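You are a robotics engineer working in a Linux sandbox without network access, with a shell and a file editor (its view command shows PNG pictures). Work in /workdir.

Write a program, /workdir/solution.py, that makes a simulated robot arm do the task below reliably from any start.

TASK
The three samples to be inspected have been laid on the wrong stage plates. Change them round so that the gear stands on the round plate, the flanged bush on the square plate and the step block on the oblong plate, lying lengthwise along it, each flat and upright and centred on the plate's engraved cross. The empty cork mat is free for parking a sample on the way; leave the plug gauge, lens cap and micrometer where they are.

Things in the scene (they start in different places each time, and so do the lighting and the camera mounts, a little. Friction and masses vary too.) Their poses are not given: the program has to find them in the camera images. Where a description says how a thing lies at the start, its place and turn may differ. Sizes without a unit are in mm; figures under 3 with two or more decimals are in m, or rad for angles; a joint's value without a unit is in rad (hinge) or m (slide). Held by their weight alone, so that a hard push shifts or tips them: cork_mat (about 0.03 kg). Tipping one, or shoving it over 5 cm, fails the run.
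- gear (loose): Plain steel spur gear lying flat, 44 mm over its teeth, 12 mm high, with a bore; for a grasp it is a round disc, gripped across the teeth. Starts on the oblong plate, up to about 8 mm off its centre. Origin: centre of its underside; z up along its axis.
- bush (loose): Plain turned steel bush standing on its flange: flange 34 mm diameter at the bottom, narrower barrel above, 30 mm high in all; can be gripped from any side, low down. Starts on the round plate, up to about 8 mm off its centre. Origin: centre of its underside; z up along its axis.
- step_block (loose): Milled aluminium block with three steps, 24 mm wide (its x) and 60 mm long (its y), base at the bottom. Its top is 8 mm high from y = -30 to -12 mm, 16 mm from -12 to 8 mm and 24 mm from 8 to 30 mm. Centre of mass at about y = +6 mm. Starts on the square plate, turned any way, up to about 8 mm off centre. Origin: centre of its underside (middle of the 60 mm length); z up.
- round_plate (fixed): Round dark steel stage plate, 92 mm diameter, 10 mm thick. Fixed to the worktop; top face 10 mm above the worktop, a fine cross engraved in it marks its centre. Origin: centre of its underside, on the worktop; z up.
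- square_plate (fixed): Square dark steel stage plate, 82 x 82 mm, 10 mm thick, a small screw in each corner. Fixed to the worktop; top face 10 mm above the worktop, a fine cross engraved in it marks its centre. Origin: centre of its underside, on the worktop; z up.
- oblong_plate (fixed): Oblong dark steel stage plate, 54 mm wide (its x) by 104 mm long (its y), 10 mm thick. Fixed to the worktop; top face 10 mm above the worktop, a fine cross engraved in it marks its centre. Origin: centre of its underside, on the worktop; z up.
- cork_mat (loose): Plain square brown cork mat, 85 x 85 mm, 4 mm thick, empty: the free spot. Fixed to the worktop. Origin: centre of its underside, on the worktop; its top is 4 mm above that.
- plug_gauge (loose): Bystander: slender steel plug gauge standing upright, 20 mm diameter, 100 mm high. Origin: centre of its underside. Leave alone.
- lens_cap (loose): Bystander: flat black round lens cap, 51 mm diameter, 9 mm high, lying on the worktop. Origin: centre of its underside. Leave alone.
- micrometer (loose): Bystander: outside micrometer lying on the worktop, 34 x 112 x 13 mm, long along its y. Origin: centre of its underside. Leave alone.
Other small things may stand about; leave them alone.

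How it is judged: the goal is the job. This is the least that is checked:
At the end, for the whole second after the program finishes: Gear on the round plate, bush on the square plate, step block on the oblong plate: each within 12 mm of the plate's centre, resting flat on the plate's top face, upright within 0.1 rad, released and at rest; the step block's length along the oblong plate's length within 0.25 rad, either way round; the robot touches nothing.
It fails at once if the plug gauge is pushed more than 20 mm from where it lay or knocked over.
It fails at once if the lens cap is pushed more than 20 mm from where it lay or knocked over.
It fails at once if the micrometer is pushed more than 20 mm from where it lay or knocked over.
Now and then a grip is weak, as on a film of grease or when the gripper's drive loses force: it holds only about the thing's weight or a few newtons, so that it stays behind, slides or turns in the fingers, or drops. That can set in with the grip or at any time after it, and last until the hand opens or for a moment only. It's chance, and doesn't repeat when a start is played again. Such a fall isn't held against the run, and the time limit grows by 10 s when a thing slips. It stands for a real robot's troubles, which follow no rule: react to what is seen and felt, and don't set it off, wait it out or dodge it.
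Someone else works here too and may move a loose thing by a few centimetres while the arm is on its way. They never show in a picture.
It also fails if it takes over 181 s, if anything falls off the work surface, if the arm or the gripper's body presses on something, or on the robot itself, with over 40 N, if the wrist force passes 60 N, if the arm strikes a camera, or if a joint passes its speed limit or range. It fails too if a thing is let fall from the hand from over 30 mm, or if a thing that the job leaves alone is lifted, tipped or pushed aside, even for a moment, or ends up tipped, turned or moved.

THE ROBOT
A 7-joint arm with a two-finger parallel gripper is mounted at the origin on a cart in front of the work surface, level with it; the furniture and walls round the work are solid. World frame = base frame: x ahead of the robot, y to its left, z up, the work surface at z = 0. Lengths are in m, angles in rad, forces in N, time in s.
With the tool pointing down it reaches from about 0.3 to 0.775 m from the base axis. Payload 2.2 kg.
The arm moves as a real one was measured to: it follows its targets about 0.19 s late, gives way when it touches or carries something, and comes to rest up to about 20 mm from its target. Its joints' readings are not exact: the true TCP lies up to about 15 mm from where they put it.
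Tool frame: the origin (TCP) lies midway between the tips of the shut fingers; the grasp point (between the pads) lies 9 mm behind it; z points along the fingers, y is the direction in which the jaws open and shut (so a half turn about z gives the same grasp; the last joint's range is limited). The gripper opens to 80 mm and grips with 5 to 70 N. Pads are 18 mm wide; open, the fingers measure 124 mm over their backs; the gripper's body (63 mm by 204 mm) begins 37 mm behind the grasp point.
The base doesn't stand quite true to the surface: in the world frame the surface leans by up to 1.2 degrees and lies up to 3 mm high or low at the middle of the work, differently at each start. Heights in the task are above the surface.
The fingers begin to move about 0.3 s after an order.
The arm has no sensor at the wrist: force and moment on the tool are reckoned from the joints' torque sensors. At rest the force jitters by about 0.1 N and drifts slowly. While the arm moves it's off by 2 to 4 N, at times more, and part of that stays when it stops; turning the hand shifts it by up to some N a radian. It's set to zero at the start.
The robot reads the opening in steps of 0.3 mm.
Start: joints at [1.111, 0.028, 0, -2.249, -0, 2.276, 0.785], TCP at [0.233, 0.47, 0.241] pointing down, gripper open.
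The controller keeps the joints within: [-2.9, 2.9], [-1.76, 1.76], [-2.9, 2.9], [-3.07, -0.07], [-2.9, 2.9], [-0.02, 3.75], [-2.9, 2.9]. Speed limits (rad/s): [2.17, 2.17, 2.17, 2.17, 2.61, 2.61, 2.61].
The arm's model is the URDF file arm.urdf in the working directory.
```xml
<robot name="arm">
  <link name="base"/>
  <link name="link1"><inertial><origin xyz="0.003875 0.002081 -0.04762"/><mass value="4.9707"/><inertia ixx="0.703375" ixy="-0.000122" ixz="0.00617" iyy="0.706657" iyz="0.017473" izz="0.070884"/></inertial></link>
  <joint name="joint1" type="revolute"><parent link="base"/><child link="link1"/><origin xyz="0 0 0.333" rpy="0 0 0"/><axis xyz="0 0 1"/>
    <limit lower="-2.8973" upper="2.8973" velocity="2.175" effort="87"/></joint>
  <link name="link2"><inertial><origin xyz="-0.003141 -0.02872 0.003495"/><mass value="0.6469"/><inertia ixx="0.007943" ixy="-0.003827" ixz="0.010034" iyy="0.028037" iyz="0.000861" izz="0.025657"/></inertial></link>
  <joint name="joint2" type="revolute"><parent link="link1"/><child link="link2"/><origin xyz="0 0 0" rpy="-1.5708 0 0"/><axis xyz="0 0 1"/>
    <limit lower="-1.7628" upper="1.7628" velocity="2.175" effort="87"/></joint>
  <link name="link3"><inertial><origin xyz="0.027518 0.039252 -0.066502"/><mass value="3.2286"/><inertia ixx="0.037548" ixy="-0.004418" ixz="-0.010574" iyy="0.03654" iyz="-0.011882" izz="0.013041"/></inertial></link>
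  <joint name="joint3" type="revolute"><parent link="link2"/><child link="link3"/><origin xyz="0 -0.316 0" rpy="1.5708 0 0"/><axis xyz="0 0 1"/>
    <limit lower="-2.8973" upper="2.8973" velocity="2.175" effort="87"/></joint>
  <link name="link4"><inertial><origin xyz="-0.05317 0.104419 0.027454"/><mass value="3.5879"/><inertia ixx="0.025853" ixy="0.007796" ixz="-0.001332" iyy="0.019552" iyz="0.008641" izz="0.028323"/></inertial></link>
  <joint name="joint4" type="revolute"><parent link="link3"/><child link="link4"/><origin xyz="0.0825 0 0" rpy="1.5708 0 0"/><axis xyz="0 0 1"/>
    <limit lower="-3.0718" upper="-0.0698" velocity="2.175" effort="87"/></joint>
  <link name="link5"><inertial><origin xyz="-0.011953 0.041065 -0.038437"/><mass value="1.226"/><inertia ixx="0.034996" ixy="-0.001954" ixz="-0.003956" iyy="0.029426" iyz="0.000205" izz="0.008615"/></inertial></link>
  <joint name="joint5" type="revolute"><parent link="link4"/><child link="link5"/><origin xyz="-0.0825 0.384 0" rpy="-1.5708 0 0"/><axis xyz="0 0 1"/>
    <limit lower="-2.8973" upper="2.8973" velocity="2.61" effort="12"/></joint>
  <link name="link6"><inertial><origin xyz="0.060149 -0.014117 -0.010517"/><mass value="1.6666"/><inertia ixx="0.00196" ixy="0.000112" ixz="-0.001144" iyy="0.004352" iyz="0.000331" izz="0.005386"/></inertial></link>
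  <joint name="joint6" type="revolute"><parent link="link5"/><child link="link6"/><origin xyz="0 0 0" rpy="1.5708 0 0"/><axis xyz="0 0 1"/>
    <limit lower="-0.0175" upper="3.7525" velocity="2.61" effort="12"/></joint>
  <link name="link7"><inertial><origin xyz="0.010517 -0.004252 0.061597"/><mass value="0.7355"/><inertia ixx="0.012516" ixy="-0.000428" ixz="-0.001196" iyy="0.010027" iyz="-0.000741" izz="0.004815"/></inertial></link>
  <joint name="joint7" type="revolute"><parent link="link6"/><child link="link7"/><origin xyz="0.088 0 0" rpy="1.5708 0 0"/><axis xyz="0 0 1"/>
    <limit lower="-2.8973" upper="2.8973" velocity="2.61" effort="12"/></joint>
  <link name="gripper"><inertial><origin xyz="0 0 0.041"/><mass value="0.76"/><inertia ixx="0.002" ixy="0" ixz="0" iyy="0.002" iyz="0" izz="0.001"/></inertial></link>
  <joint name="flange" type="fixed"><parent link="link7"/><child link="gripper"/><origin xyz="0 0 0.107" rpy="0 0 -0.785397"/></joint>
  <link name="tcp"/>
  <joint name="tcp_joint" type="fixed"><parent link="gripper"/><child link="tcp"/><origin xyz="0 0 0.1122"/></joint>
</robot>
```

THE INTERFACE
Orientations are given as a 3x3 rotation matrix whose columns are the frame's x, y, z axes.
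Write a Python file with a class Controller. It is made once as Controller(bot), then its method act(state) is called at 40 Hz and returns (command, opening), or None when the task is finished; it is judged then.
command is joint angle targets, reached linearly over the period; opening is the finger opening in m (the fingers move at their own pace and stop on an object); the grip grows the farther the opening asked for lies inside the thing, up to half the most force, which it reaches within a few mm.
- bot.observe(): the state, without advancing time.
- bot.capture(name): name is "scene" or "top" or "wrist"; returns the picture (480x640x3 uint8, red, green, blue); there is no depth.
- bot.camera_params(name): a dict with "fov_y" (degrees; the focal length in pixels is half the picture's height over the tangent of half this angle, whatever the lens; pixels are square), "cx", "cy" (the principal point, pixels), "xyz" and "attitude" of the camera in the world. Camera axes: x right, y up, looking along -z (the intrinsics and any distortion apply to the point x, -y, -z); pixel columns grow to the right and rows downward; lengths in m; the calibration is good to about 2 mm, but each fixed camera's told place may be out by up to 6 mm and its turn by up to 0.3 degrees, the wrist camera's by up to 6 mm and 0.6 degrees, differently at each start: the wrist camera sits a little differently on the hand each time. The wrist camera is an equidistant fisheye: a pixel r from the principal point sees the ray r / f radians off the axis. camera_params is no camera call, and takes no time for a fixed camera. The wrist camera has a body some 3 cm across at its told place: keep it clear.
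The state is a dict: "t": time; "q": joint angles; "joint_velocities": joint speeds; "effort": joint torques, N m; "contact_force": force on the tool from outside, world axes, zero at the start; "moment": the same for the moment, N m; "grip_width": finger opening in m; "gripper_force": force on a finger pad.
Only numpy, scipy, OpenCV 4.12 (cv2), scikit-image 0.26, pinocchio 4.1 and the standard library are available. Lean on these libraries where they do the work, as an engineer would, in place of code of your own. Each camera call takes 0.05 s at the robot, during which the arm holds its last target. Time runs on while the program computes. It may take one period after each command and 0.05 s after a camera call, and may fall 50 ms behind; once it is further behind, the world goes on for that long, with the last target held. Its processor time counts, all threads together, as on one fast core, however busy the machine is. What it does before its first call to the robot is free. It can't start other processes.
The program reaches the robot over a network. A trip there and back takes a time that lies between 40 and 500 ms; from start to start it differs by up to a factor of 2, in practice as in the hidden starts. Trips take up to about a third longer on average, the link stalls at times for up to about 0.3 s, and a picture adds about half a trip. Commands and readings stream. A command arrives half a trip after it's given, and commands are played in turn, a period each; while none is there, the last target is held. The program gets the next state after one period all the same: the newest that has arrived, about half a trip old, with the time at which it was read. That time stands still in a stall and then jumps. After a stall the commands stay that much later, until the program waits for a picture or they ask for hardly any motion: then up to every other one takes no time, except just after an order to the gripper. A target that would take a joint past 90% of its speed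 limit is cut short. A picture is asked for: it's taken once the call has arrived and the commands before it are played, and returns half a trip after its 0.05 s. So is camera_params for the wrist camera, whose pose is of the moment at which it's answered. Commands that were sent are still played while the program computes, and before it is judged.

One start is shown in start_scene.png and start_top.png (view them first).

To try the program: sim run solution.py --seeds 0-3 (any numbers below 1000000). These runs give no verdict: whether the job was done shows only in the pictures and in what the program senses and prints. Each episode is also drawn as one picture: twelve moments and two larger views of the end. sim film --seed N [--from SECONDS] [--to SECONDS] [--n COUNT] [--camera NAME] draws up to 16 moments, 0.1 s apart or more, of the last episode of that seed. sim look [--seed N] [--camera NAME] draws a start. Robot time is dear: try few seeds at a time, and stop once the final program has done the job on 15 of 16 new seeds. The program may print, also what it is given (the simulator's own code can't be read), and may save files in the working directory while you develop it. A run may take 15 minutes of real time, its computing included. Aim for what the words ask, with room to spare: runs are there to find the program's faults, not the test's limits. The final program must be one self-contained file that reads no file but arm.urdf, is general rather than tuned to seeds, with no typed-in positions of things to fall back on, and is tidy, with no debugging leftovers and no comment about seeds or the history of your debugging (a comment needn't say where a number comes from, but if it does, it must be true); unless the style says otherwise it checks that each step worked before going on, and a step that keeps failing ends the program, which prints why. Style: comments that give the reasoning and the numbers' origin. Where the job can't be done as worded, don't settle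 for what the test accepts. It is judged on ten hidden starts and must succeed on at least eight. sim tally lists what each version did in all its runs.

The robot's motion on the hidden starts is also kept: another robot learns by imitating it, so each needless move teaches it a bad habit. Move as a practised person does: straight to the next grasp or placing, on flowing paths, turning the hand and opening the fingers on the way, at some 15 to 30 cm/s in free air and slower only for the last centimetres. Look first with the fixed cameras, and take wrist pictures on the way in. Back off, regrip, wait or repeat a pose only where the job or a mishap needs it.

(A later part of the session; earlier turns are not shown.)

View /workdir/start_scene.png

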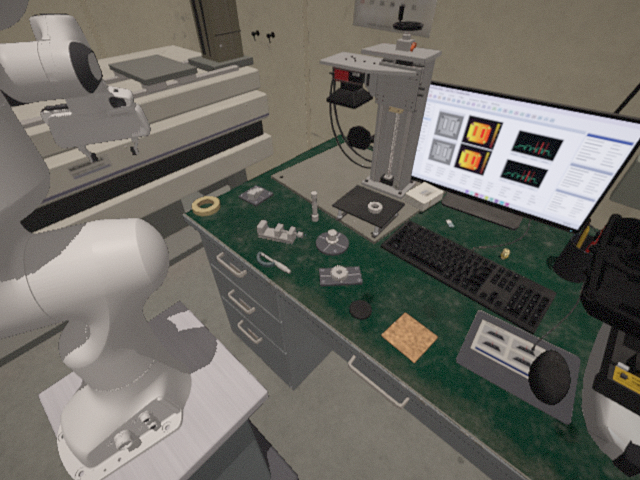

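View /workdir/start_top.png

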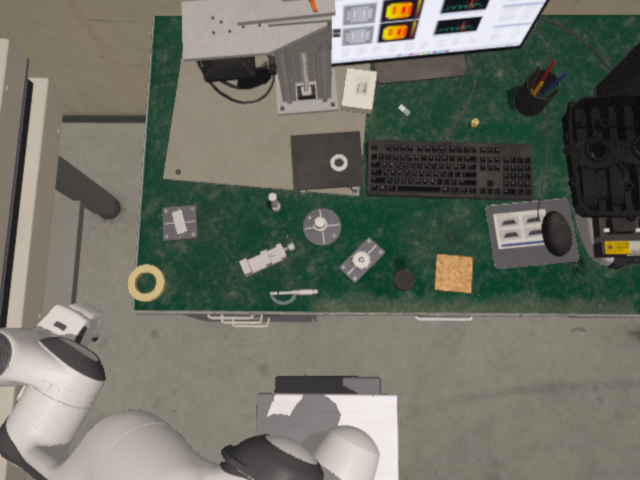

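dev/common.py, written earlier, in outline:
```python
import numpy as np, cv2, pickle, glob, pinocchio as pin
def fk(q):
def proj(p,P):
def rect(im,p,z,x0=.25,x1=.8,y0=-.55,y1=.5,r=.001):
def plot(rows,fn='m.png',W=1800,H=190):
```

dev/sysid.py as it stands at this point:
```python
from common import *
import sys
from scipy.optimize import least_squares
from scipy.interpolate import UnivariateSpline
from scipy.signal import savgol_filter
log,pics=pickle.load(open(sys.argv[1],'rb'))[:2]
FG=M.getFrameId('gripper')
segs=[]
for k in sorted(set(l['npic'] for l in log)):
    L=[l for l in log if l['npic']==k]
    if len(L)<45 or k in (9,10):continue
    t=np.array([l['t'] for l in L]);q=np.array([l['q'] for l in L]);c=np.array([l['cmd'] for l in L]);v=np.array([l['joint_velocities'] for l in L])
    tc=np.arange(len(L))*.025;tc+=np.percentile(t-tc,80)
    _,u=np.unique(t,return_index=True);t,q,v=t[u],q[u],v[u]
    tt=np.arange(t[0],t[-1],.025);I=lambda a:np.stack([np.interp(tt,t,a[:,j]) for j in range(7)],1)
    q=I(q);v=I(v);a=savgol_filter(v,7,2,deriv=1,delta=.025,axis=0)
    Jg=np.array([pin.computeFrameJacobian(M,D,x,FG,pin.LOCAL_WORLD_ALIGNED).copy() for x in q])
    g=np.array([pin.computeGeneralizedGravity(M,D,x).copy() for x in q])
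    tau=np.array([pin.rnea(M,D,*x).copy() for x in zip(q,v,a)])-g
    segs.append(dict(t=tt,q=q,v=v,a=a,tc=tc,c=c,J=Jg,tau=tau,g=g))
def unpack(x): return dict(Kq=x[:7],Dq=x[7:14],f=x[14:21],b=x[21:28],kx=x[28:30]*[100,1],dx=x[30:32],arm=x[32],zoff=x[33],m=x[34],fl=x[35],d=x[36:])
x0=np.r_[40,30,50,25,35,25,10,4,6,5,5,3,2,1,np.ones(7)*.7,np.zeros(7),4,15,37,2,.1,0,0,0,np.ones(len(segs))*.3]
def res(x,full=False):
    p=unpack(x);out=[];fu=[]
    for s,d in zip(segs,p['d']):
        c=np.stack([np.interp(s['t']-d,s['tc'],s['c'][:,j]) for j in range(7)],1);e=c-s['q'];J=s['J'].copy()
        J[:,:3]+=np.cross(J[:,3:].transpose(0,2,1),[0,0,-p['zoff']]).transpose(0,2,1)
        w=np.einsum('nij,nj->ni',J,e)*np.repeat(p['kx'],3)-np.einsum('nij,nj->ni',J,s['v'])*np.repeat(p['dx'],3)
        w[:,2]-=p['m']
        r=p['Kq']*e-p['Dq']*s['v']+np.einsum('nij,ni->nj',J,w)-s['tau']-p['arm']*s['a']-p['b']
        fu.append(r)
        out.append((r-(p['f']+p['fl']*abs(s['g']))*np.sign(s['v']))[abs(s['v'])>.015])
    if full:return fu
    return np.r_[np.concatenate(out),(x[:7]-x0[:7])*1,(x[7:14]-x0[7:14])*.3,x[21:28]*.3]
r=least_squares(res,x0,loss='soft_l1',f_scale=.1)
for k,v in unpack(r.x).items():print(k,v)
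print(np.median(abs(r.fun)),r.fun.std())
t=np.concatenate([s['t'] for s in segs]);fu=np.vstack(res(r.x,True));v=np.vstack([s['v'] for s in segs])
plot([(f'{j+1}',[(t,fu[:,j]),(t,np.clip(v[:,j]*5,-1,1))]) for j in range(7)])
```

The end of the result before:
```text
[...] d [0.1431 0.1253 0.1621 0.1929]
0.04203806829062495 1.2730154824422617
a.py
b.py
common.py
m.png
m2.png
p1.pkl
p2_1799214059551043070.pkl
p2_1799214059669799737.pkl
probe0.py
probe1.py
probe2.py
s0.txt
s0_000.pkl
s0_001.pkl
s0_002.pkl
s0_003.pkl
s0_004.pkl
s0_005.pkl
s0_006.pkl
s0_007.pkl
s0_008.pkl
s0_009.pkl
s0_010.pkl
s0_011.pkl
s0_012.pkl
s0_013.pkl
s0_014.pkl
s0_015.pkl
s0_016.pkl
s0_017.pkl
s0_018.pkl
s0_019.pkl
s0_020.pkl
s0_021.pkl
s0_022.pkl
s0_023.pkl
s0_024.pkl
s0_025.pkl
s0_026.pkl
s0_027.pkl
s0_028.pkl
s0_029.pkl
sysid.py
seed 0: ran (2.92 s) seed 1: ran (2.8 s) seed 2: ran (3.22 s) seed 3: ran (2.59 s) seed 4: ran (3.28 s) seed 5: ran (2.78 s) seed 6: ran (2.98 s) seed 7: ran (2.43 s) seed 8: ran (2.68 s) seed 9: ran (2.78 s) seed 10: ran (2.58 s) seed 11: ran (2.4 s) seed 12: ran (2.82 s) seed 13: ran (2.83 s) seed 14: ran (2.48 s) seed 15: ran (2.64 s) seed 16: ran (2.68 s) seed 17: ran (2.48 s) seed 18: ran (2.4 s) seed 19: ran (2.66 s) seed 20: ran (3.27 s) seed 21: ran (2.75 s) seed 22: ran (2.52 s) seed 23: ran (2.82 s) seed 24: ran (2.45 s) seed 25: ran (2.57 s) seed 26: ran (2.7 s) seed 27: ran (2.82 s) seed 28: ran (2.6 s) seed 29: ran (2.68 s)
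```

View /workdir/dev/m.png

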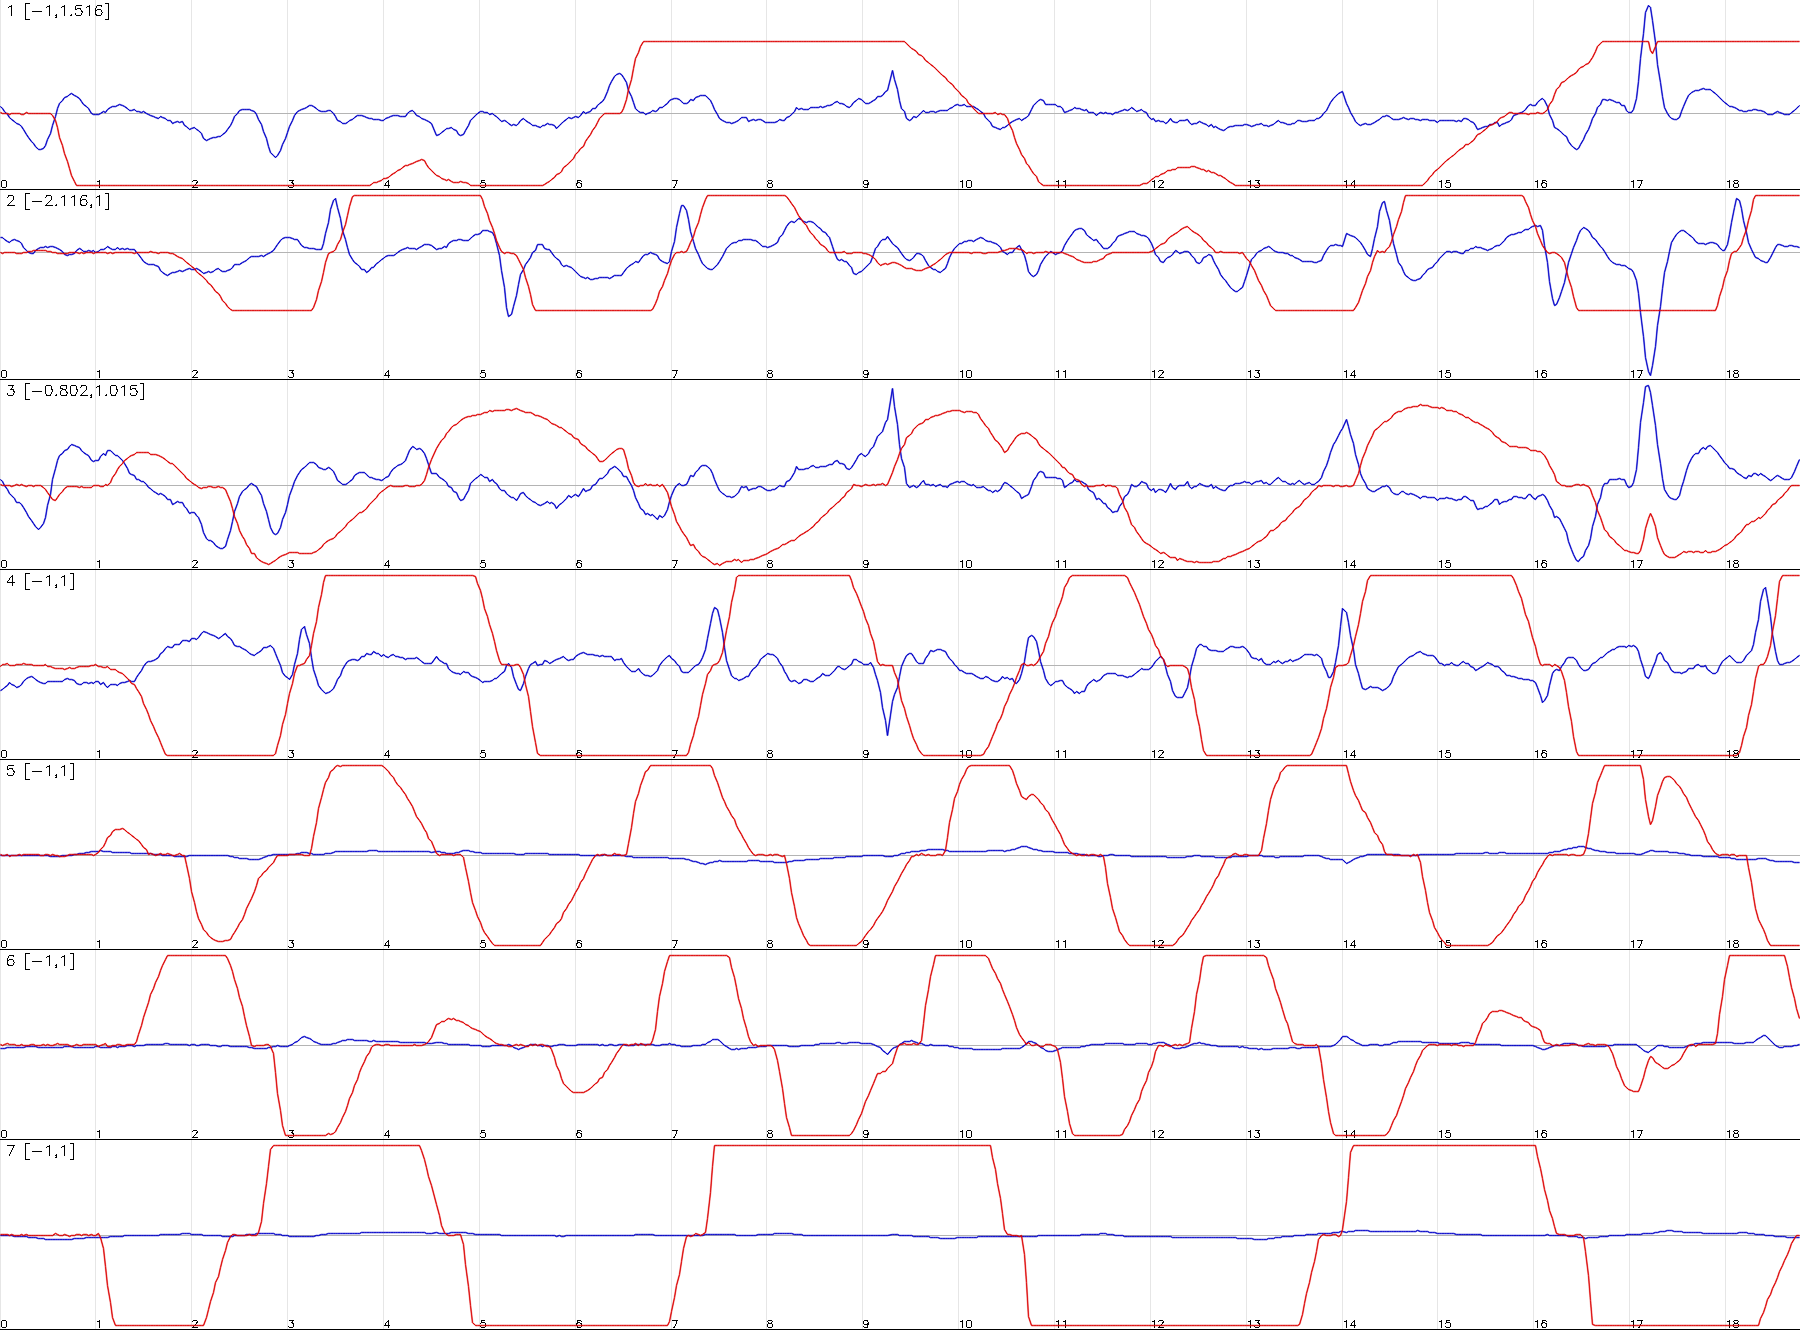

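```bash
cd /workdir/dev; python - <<'E'
s=open('sysid.py').read()
s=s.replace("np.ones(len(segs))*.3]","np.ones(NK)*.35]").replace("def unpack","TK=np.arange(0,segs[-1]['t'][-1]+.5,.4);NK=len(TK)\ndef unpack")
s=s.replace("for s,d in zip(segs,p['d']):","for s in segs:\n        d=np.interp(s['t'],TK,p['d'])")
s=s.replace("(x[:7]-x0[:7])*1,(x[7:14]-x0[7:14])*.3,x[21:28]*.3]","*[(x[:7]-x0[:7])*.05]*300,*[(x[28:30]-x0[28:30])*[.1,.05]]*300,*[(x[7:14]-x0[7:14])*.02]*10,x[21:28]*.1,np.diff(p['d'])*3]")
s=s.replace("tc=np.arange(len(L))*.025;tc+=np.percentile(t-tc,80)","tc=np.arange(len(L))*.025;tc+=np.percentile(t-tc,80)").replace("for k in sorted(set(l['npic'] for l in log)):","if 'p2' in sys.argv[1]:\n    for l in log:l['npic']=0\nfor k in sorted(set(l['npic'] for l in log)):")
s=s.replace("r=least_squares(res,x0,loss='soft_l1',f_scale=.1)","r=least_squares(res,x0,loss='soft_l1',f_scale=.1,max_nfev=40,x_scale='jac')")
open('sysid.py','w').write(s)
E
for f in p1.pkl p2_*; do python sysid.py $f; done
python -c "
from common import *
log,_=pickle.load(open(glob.glob('p2_*')[0],'rb'))
for l in log[98:150:2]:print(round(l['t'],3),l['w'],l['grip_width'])"
```

View /workdir/dev/m.png

```text
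Kq [39.9983 29.9567 49.9989 24.9116 34.9982 24.9632  9.9894]
Dq [4.8895 6.7973 5.7586 5.2321 2.6109 2.1389 1.0462]
f [0.9348 0.7905 0.7023 0.7388 0.8185 0.7049 0.548 ]
b [-0.3261  0.2865  0.383  -0.5653 -0.0678 -0.3479 -0.0354]
kx [387.661  14.965]
dx [32.9987  1.8427]
arm 0.03654314509814145
zoff 0.0032482232034099236
m 3.4330954172662307
fl 0.00930220191252898
d [0.3901 0.3901 0.3901 0.4054 0.4118 0.4208 0.4291 0.417  0.405  0.3929 0.4166 0.4378 0.4241 0.4103 0.4172 0.4259 0.3988 0.3716 0.4191 0.4197 0.409  0.4199 0.4197 0.4214 0.4254 0.4217 0.418  0.4143
 0.4215 0.4212 0.4207 0.4202 0.4142 0.4264 0.4325 0.4404 0.4284 0.4164 0.4069 0.4106 0.4142 0.4309 0.4246 0.4183 0.4119 0.4061 0.4116 0.4201 0.4197 0.4202 0.4204 0.4208 0.4212 0.4216 0.4207 0.4182
 0.4159 0.4136 0.4112 0.4089 0.4066 0.4043 0.402  0.3997 0.3973 0.395  0.3927 0.3904 0.3881 0.3858 0.3834 0.4264 0.4456 0.4414 0.4372 0.433  0.4288 0.4245 0.4203 0.4161 0.4119 0.4077 0.4035 0.3992
 0.395  0.3908 0.3866 0.4096 0.4204 0.4168 0.4126 0.4084 0.4342 0.4298 0.3931 0.3564 0.4139 0.4393 0.4393 0.4393 0.4393]
0.004419495683188579 0.09322217515927861
Kq [39.9424 29.9978 50.0153 24.943  34.9777 24.9389  9.9983]
Dq [5.2211 6.4561 5.9556 5.5252 2.805  2.2615 1.1122]
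f [0.9649 0.7271 0.8024 0.5875 0.8287 0.6835 0.5302]
b [-0.3223  0.4179  0.3316 -0.689  -0.0414 -0.3571 -0.0418]
kx [385.3978  14.8481]
dx [33.5253  1.9082]
arm 0.04130241789009141
zoff 0.001173431477267508
m 3.663172997288424
fl 0.015144758336712942
d [0.3732 0.3732 0.3726 0.3738 0.3735 0.3738 0.3733 0.3736 0.374  0.3742 0.3741 0.3733 0.373  0.3727 0.3724 0.373  0.3721 0.375  0.3688 0.4115 0.4438 0.4392 0.44   0.4397 0.4386 0.4393 0.4423 0.44
 0.4432 0.4401 0.4397 0.4398 0.4399 0.4397 0.4398 0.4409 0.4405 0.4404 0.4401 0.4415 0.4393 0.4399 0.44   0.4396 0.4402 0.4401 0.441  0.44   0.4431]
0.010397995423441775 0.07395039923766558
Kq [39.9342 29.9426 50.0225 24.8751 34.9706 24.9283  9.9758]
Dq [5.2658 6.4645 5.9729 5.51   2.81   2.3225 1.1122]
f [0.9656 0.7281 0.8042 0.5976 0.8281 0.677  0.5338]
b [-0.3216  0.3705  0.3358 -0.6477 -0.0431 -0.3465 -0.0429]
kx [381.8703  14.7124]
dx [33.5588  1.9052]
arm 0.050955041387418035
zoff 0.0008166611425170198
m 3.549167035257256
fl 0.014705486860774702
d [0.501  0.501  0.5048 0.5061 0.5057 0.506  0.5058 0.5061 0.5052 0.5121 0.5158 0.5138 0.5137 0.5128 0.5134 0.5132 0.514  0.5136 0.5144 0.5143 0.514  0.5136 0.5141 0.5138 0.5126 0.5136 0.5173 0.5139
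 0.5167 0.5144 0.5137 0.5137 0.514  0.5133 0.514  0.5147 0.5148 0.5148 0.514  0.5159 0.5106 0.5185 0.5012 0.6025 0.6245 0.622  0.6232 0.6231 0.6231]
0.01437952630927466 0.11272491051181877
2.317 0.08 0.080132
2.367 0.03 0.080132
2.408 0.03 0.080132
2.467 0.03 0.080132
2.517 0.03 0.080132
2.575 0.03 0.080132
2.617 0.03 0.080132
2.667 0.03 0.080132
2.717 0.03 0.080132
2.75 0.03 0.080132
2.817 0.03 0.080132
2.858 0.03 0.080132
2.925 0.03 0.080132
2.975 0.03 0.079235
3.025 0.03 0.075946
3.067 0.03 0.072358
3.125 0.03 0.066677
3.175 0.03 0.061893000000000004
3.217 0.03 0.057707
3.275 0.03 0.051727
3.325 0.03 0.046943
3.367 0.03 0.042757
3.425 0.03 0.036777
3.475 0.03 0.032591
3.517 0.03 0.031096
3.575 0.03 0.030199
```

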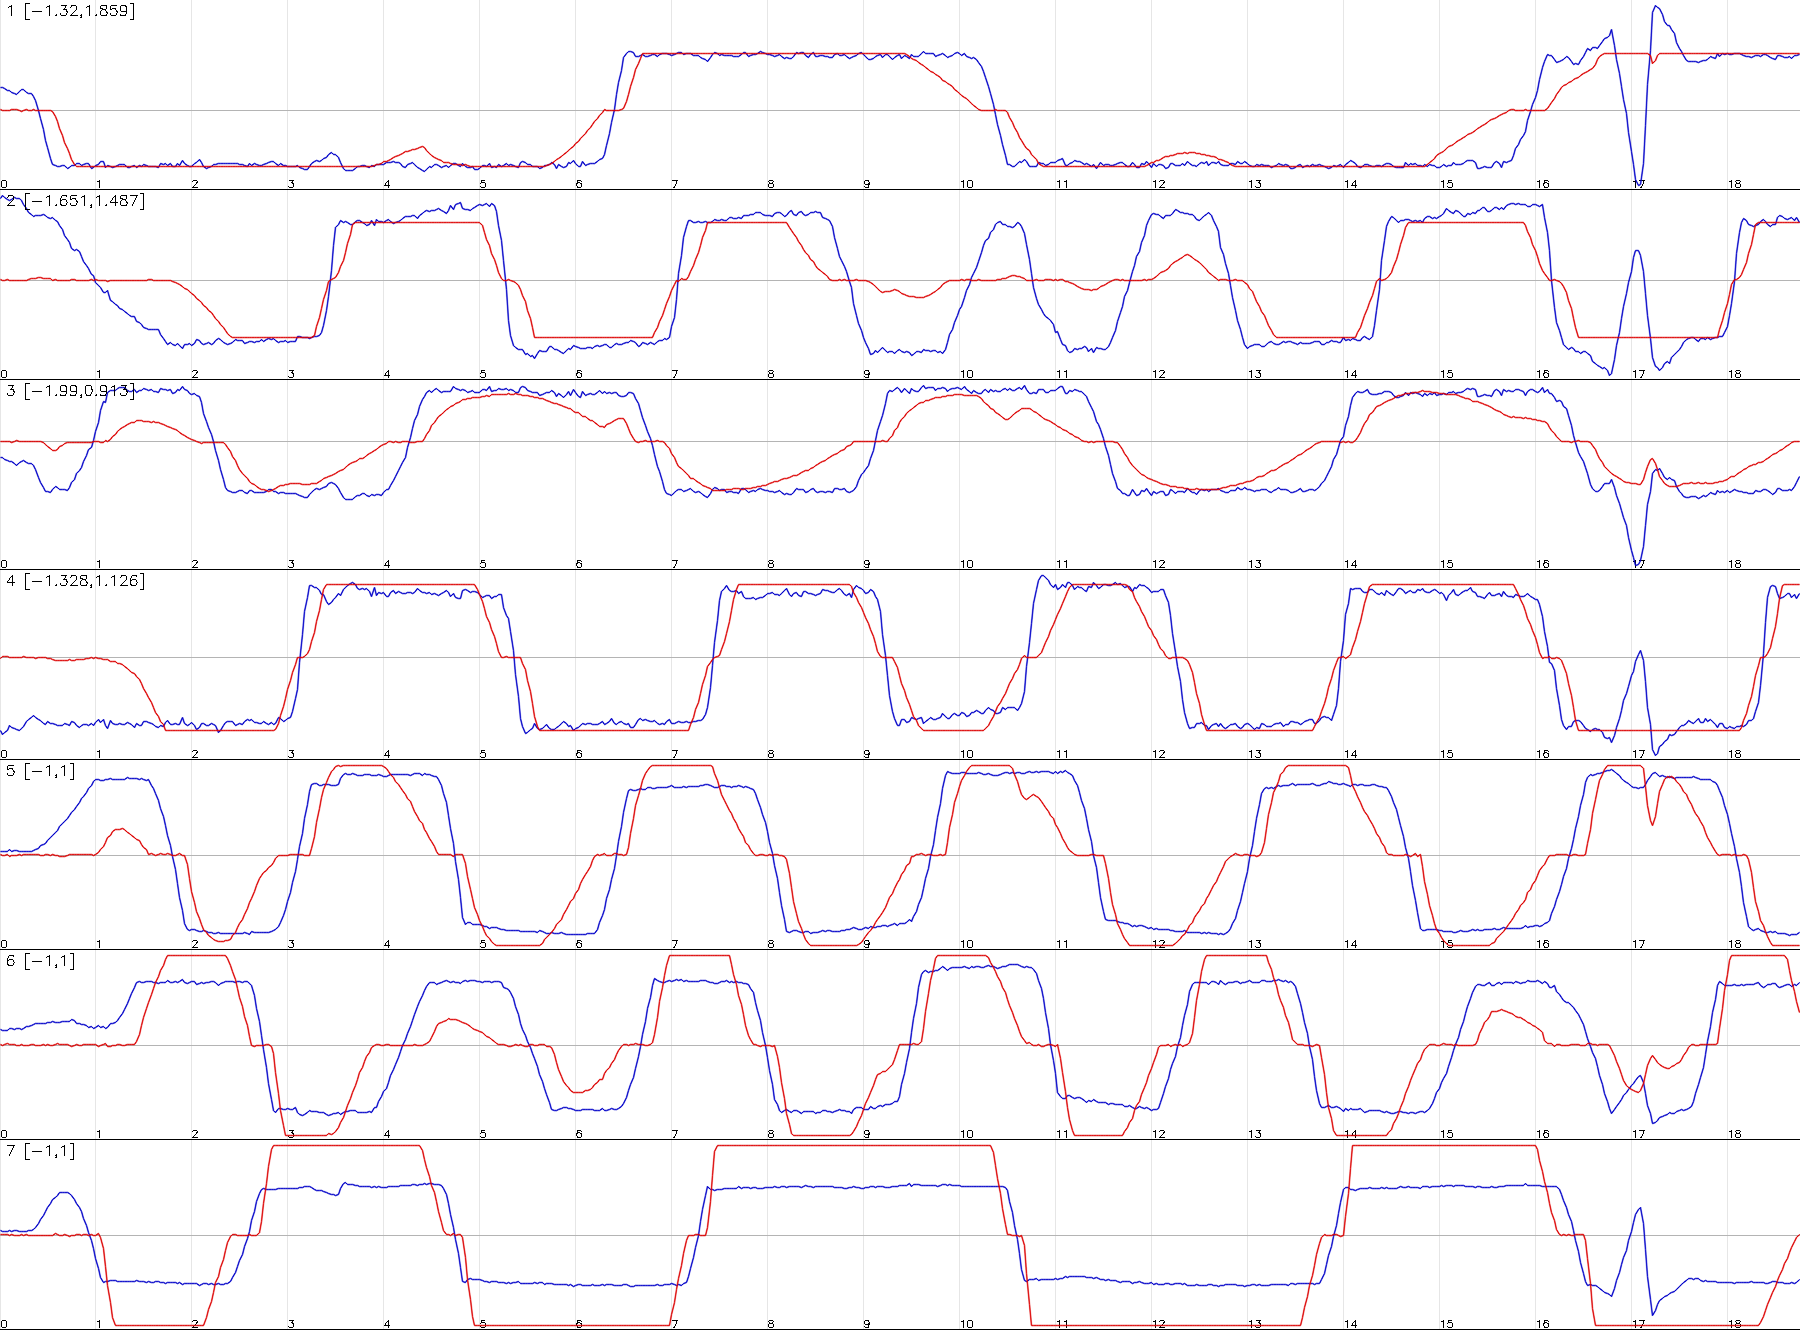

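```bash
cd /workdir/dev; python -c "
from common import *
log,pics=pickle.load(open('p1.pkl','rb'))
Z=lambda im,x,y,w=160,s=4:cv2.resize(im[y:y+w,x:x+w],None,fx=s,fy=s,interpolation=cv2.INTER_CUBIC)
montage([Z(pics[16]['im'],270,190),Z(pics[3]['im'],270,200),Z(pics[5]['im'],280,140),Z(pics[0]['im'],90,320),Z(pics[0]['im'],440,320),Z(pics[14]['im'],250,320)],3,'m.png')
D_=[pickle.load(open(f,'rb')) for f in sorted(glob.glob('s0_*.pkl'))]
montage([rect(d['top'],d['top_p'],0.01,.32,.74,-.47,.47,.002) for d in D_],4,'m2.png')
"
```

View /workdir/dev/m.png

View /workdir/dev/m2.png

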